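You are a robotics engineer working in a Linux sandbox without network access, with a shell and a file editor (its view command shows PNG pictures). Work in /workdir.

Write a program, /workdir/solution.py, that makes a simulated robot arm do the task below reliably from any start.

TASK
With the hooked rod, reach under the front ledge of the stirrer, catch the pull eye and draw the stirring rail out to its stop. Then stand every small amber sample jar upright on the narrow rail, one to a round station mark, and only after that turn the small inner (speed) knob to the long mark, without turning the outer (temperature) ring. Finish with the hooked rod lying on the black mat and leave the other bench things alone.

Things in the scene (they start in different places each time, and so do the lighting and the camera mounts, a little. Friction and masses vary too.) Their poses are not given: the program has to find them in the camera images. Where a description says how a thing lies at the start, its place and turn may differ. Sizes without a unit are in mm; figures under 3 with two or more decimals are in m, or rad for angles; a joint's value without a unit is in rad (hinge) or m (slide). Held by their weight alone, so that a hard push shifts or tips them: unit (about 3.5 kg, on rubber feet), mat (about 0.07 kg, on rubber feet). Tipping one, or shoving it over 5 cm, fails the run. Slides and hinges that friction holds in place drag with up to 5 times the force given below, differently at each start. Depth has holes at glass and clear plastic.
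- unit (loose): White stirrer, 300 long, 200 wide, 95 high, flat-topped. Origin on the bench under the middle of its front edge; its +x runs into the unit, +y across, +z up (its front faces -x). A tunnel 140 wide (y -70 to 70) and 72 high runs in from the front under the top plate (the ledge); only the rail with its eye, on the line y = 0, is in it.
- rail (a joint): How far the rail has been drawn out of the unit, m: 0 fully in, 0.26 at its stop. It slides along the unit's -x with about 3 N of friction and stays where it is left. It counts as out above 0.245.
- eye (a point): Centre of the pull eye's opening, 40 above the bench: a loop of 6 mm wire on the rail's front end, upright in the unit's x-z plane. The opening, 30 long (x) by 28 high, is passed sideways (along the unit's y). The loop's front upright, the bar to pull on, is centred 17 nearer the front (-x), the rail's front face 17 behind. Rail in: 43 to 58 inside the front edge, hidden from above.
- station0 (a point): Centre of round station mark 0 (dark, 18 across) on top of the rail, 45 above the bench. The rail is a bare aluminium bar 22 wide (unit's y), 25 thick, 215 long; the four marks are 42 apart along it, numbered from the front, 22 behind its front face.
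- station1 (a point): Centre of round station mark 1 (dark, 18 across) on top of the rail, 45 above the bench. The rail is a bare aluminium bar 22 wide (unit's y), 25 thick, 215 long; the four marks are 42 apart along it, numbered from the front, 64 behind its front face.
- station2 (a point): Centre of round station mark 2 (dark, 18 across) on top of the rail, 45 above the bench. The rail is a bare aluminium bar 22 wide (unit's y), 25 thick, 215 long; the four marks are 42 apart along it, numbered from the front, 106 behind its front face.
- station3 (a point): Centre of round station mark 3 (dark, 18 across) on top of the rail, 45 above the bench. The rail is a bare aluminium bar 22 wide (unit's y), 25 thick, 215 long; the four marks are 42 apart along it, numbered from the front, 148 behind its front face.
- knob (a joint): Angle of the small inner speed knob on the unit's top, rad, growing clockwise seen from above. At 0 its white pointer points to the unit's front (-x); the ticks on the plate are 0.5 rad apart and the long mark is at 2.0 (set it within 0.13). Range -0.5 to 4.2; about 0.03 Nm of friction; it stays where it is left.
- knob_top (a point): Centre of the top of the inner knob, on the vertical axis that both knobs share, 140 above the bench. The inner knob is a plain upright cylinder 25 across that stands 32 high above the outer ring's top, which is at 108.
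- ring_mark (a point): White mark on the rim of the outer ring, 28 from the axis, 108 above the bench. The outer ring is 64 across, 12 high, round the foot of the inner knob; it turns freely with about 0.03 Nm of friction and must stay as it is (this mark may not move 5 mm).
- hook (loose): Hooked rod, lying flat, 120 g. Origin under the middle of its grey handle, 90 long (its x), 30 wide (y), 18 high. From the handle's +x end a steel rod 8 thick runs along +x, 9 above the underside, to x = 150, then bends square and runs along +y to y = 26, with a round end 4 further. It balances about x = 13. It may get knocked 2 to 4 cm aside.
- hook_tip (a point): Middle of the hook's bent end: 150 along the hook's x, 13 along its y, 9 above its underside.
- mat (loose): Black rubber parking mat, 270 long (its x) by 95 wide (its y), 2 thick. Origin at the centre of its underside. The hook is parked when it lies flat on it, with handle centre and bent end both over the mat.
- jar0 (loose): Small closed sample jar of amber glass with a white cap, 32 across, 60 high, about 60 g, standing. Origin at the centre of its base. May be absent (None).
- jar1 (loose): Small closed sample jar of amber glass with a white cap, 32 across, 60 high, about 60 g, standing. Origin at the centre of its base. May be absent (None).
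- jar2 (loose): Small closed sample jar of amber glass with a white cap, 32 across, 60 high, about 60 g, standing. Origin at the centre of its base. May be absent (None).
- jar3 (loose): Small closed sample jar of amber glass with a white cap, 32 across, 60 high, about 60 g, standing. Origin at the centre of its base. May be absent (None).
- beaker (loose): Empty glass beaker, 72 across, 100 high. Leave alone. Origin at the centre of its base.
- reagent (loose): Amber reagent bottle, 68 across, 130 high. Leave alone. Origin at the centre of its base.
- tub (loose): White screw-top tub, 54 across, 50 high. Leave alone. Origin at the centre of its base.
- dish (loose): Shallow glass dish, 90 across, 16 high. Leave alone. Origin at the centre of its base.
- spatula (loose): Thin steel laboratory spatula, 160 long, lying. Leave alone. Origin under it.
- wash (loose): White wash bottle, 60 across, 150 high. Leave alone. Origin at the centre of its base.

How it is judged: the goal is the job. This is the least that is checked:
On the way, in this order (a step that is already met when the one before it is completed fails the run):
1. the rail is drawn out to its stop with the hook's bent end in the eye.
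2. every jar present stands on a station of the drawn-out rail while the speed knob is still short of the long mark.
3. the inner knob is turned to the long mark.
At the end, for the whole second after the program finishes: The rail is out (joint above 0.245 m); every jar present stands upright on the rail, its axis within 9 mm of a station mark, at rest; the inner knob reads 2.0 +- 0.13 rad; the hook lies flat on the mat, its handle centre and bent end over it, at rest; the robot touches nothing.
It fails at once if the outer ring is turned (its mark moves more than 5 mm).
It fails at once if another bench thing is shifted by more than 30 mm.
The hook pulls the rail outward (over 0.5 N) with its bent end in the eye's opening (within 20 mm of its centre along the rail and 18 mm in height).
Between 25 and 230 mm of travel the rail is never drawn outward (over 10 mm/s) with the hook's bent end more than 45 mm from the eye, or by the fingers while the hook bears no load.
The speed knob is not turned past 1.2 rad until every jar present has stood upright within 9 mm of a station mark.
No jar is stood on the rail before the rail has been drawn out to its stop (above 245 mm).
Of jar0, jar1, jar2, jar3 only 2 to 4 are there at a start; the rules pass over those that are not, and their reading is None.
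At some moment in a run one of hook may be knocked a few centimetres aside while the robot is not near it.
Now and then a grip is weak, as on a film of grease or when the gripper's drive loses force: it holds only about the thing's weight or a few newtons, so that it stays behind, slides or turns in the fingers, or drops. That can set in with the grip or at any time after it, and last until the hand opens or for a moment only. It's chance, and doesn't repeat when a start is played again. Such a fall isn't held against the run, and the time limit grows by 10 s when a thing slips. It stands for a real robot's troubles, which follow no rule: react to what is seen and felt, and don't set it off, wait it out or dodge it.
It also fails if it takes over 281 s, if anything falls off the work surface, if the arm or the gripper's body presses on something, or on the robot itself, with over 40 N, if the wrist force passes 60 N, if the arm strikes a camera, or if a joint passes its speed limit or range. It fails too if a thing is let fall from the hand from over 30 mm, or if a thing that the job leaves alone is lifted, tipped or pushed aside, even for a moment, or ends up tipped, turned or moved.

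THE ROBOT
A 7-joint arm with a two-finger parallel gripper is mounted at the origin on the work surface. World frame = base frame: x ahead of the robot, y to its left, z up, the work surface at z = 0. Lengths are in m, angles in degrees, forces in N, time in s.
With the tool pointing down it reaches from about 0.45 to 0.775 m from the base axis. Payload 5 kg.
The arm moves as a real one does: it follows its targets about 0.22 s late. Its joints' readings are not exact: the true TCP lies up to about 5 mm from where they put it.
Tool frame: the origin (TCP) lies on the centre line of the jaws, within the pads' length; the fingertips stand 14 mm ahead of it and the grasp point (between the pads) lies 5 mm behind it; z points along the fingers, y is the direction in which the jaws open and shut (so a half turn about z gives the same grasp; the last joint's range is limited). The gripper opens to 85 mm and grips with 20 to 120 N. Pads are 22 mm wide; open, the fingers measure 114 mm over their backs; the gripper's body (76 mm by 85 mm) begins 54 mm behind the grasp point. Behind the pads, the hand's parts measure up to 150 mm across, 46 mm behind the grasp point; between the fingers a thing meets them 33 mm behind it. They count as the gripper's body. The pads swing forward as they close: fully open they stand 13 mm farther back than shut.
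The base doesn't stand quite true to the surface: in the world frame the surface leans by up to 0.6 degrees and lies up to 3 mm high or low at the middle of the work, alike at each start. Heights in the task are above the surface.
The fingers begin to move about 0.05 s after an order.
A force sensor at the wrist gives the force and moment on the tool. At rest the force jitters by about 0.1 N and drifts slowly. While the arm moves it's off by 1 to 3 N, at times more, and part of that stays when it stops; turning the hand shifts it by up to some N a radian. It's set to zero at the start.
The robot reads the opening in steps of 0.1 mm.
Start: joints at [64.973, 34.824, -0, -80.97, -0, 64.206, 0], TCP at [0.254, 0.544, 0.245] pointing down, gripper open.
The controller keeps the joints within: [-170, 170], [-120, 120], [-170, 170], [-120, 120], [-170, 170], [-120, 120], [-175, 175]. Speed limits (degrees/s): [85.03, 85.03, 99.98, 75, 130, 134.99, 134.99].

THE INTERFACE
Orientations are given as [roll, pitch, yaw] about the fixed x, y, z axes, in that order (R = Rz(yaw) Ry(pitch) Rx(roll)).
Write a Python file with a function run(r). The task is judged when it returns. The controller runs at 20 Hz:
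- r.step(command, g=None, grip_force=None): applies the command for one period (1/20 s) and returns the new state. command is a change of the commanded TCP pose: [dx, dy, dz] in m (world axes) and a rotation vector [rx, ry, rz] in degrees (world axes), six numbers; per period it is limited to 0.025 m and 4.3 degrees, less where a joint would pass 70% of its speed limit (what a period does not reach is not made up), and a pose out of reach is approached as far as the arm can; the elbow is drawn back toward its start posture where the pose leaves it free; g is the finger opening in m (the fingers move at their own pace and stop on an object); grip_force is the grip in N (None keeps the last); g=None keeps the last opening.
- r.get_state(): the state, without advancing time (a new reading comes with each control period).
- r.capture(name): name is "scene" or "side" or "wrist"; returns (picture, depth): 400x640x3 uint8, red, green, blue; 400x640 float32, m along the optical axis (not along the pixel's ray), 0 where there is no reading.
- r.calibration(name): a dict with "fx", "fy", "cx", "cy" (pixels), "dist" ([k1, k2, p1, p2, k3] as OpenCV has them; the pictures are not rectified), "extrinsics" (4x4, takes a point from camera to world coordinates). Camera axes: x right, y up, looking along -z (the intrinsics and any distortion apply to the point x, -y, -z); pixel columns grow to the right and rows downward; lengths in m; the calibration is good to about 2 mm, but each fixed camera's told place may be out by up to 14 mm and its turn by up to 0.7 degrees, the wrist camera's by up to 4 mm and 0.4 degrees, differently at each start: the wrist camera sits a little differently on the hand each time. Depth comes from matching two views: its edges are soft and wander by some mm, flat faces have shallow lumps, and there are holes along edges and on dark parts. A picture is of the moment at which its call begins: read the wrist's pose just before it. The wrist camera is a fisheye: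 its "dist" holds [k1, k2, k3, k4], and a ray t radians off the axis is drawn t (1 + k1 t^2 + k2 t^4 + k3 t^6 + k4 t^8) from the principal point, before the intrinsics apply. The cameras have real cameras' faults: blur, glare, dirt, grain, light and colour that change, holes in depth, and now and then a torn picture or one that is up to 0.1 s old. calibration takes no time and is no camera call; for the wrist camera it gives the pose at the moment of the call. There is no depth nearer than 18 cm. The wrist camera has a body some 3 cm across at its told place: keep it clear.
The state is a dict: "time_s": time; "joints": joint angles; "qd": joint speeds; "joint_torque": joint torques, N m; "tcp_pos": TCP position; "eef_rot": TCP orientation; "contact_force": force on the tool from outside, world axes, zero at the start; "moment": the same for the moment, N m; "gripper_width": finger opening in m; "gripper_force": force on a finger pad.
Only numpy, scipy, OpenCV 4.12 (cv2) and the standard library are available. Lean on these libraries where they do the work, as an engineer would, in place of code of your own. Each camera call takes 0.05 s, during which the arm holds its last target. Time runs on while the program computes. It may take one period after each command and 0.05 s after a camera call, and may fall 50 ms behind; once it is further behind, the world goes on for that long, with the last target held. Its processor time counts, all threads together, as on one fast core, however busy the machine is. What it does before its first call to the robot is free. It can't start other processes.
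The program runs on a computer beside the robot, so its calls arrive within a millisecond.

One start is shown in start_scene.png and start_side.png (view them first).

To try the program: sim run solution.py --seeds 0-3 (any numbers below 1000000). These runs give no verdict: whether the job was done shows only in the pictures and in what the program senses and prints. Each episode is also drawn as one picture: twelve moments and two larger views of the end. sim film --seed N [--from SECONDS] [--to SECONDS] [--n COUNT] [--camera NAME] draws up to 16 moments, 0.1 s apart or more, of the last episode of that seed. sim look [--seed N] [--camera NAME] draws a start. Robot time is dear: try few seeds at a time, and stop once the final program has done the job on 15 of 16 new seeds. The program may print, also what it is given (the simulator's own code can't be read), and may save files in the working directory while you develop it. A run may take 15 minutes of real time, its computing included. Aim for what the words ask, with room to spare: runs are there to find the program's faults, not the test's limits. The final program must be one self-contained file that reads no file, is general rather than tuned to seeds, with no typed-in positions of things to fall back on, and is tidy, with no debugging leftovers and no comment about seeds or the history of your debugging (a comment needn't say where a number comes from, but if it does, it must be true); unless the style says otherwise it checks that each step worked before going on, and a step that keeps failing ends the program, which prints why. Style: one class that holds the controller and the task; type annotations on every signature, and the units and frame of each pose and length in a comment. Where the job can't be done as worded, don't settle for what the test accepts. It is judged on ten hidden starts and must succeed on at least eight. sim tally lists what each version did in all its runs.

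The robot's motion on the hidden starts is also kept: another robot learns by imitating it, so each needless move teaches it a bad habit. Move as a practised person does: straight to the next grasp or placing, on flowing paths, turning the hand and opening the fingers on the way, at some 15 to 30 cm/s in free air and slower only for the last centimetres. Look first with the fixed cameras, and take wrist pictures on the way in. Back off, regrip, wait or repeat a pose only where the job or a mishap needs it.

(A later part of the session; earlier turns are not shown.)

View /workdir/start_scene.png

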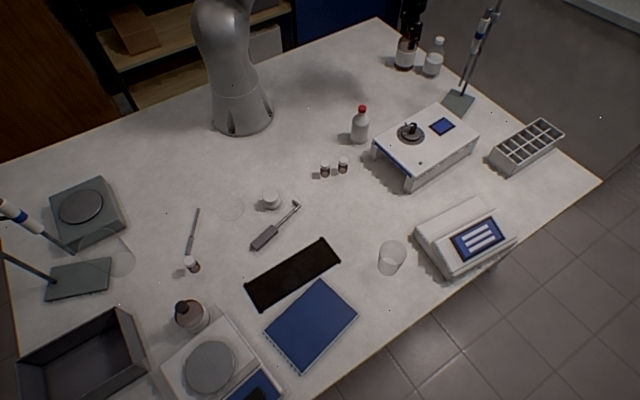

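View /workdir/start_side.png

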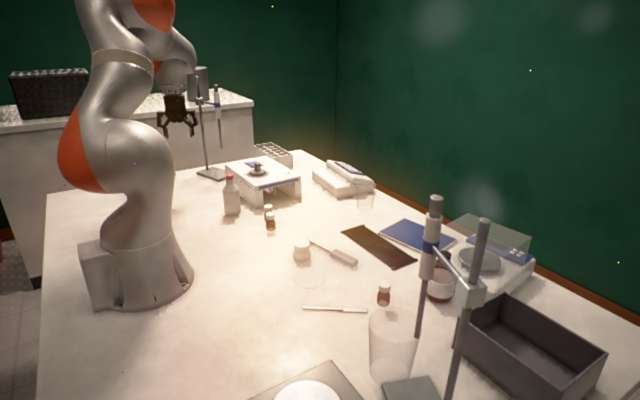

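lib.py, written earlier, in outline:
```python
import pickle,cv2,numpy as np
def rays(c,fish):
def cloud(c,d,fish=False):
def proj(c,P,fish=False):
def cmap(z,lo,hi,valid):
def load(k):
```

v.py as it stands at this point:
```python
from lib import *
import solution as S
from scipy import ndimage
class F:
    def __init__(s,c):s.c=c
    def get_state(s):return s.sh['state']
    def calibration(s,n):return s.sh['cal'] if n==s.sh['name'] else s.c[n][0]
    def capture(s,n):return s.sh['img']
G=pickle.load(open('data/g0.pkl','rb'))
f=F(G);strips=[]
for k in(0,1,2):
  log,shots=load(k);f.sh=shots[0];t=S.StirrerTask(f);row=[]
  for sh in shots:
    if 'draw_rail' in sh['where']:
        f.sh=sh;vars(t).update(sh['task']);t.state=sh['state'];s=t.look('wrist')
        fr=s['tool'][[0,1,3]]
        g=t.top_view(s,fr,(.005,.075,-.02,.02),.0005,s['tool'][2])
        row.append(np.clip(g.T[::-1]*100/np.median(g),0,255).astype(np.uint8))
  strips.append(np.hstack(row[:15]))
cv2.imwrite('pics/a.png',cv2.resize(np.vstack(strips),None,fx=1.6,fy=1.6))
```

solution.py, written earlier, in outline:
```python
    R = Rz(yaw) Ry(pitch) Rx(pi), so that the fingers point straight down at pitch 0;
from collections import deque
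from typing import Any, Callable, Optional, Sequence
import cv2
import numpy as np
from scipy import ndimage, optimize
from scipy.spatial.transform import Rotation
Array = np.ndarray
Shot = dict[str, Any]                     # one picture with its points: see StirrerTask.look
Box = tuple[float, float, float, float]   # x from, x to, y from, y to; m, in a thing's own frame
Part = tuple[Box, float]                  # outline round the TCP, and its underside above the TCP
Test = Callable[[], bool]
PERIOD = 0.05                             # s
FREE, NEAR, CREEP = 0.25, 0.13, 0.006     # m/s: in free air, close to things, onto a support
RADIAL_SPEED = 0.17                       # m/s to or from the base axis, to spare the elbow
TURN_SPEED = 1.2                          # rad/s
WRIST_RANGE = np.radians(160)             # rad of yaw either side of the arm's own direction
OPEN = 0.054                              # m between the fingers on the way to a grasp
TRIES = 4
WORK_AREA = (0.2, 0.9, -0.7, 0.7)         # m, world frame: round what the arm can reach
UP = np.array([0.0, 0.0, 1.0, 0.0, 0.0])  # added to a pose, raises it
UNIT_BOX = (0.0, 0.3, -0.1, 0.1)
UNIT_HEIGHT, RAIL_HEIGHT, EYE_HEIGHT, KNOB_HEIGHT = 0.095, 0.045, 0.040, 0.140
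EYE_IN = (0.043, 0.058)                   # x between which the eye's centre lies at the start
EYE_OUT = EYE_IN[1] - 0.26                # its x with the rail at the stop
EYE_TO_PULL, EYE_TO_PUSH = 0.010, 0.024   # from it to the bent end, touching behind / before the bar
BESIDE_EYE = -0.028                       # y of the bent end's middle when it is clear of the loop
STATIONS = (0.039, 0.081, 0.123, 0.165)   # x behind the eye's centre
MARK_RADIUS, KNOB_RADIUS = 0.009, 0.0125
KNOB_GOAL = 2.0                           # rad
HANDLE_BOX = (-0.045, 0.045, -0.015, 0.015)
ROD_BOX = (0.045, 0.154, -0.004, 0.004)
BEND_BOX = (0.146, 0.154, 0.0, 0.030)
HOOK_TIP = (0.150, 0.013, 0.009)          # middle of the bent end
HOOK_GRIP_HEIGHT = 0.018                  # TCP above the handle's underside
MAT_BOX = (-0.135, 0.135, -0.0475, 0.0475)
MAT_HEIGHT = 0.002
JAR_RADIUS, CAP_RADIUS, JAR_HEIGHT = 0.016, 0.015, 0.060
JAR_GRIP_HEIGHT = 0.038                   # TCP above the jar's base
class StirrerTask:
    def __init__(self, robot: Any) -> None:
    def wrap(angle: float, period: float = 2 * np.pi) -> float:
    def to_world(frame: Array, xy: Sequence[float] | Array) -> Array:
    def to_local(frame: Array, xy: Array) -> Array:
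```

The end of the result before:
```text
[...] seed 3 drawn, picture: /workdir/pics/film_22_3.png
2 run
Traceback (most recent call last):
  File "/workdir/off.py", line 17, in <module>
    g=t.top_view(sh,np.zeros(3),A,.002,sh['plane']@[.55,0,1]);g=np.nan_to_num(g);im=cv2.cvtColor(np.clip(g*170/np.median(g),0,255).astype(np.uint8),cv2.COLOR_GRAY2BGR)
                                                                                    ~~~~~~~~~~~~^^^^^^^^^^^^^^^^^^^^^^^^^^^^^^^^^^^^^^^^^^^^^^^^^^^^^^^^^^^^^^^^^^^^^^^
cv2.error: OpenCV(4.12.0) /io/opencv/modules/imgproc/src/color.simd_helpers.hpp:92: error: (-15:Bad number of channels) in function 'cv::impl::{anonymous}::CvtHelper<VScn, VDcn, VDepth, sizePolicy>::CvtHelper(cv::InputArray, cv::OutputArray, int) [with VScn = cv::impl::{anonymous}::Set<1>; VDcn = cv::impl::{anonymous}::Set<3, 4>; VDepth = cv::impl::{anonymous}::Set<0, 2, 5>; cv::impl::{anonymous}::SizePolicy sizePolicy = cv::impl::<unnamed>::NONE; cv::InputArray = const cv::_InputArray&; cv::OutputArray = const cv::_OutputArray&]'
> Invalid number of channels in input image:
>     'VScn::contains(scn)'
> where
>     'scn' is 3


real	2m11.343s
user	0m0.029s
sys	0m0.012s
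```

View /workdir/pics/film_22_2.png

```bash
cd /workdir; cat >> lib.py <<'E'
class Replay:
    def __init__(s,k):
        import solution as S
        s.c=pickle.load(open('/workdir/data/g0.pkl','rb'));s.log,s.shots=load(k);s.sh=s.shots[0];s.t=S.StirrerTask(s)
    def get_state(s):return s.sh['state']
    def calibration(s,n):return s.sh['cal'] if n==s.sh['name'] else s.c[n][0]
    def capture(s,n):return s.sh['img']
    def use(s,sh):
        s.sh=sh;vars(s.t).update({k:(v.copy() if hasattr(v,'copy') else v) for k,v in sh['task'].items()});return s.t.look(sh['name'])
    def sel(s,w,name=None): return [x for x in s.shots if w in x['where'] and name in(None,x['name'])]
def show(im): return np.clip(im[...,::-1]*(170/np.percentile(im,70)),0,255).astype(np.uint8)
E
cat > v.py <<'E'
from lib import *
ims=[]
for k in(7,6):
  R=Replay(k)
  for sh in R.sel('hook_parked')[::2]:
    im,d=sh['img'];P=cloud(sh['cal'],d)
    ims+= [cv2.resize(x[150:350,170:420],None,fx=2,fy=2) for x in(show(im),cmap(P[...,2],-.02,.06,d>0))]
cv2.imwrite('pics/a.png',tile(ims,4))
E
python3 v.py
```

View /workdir/pics/a.png

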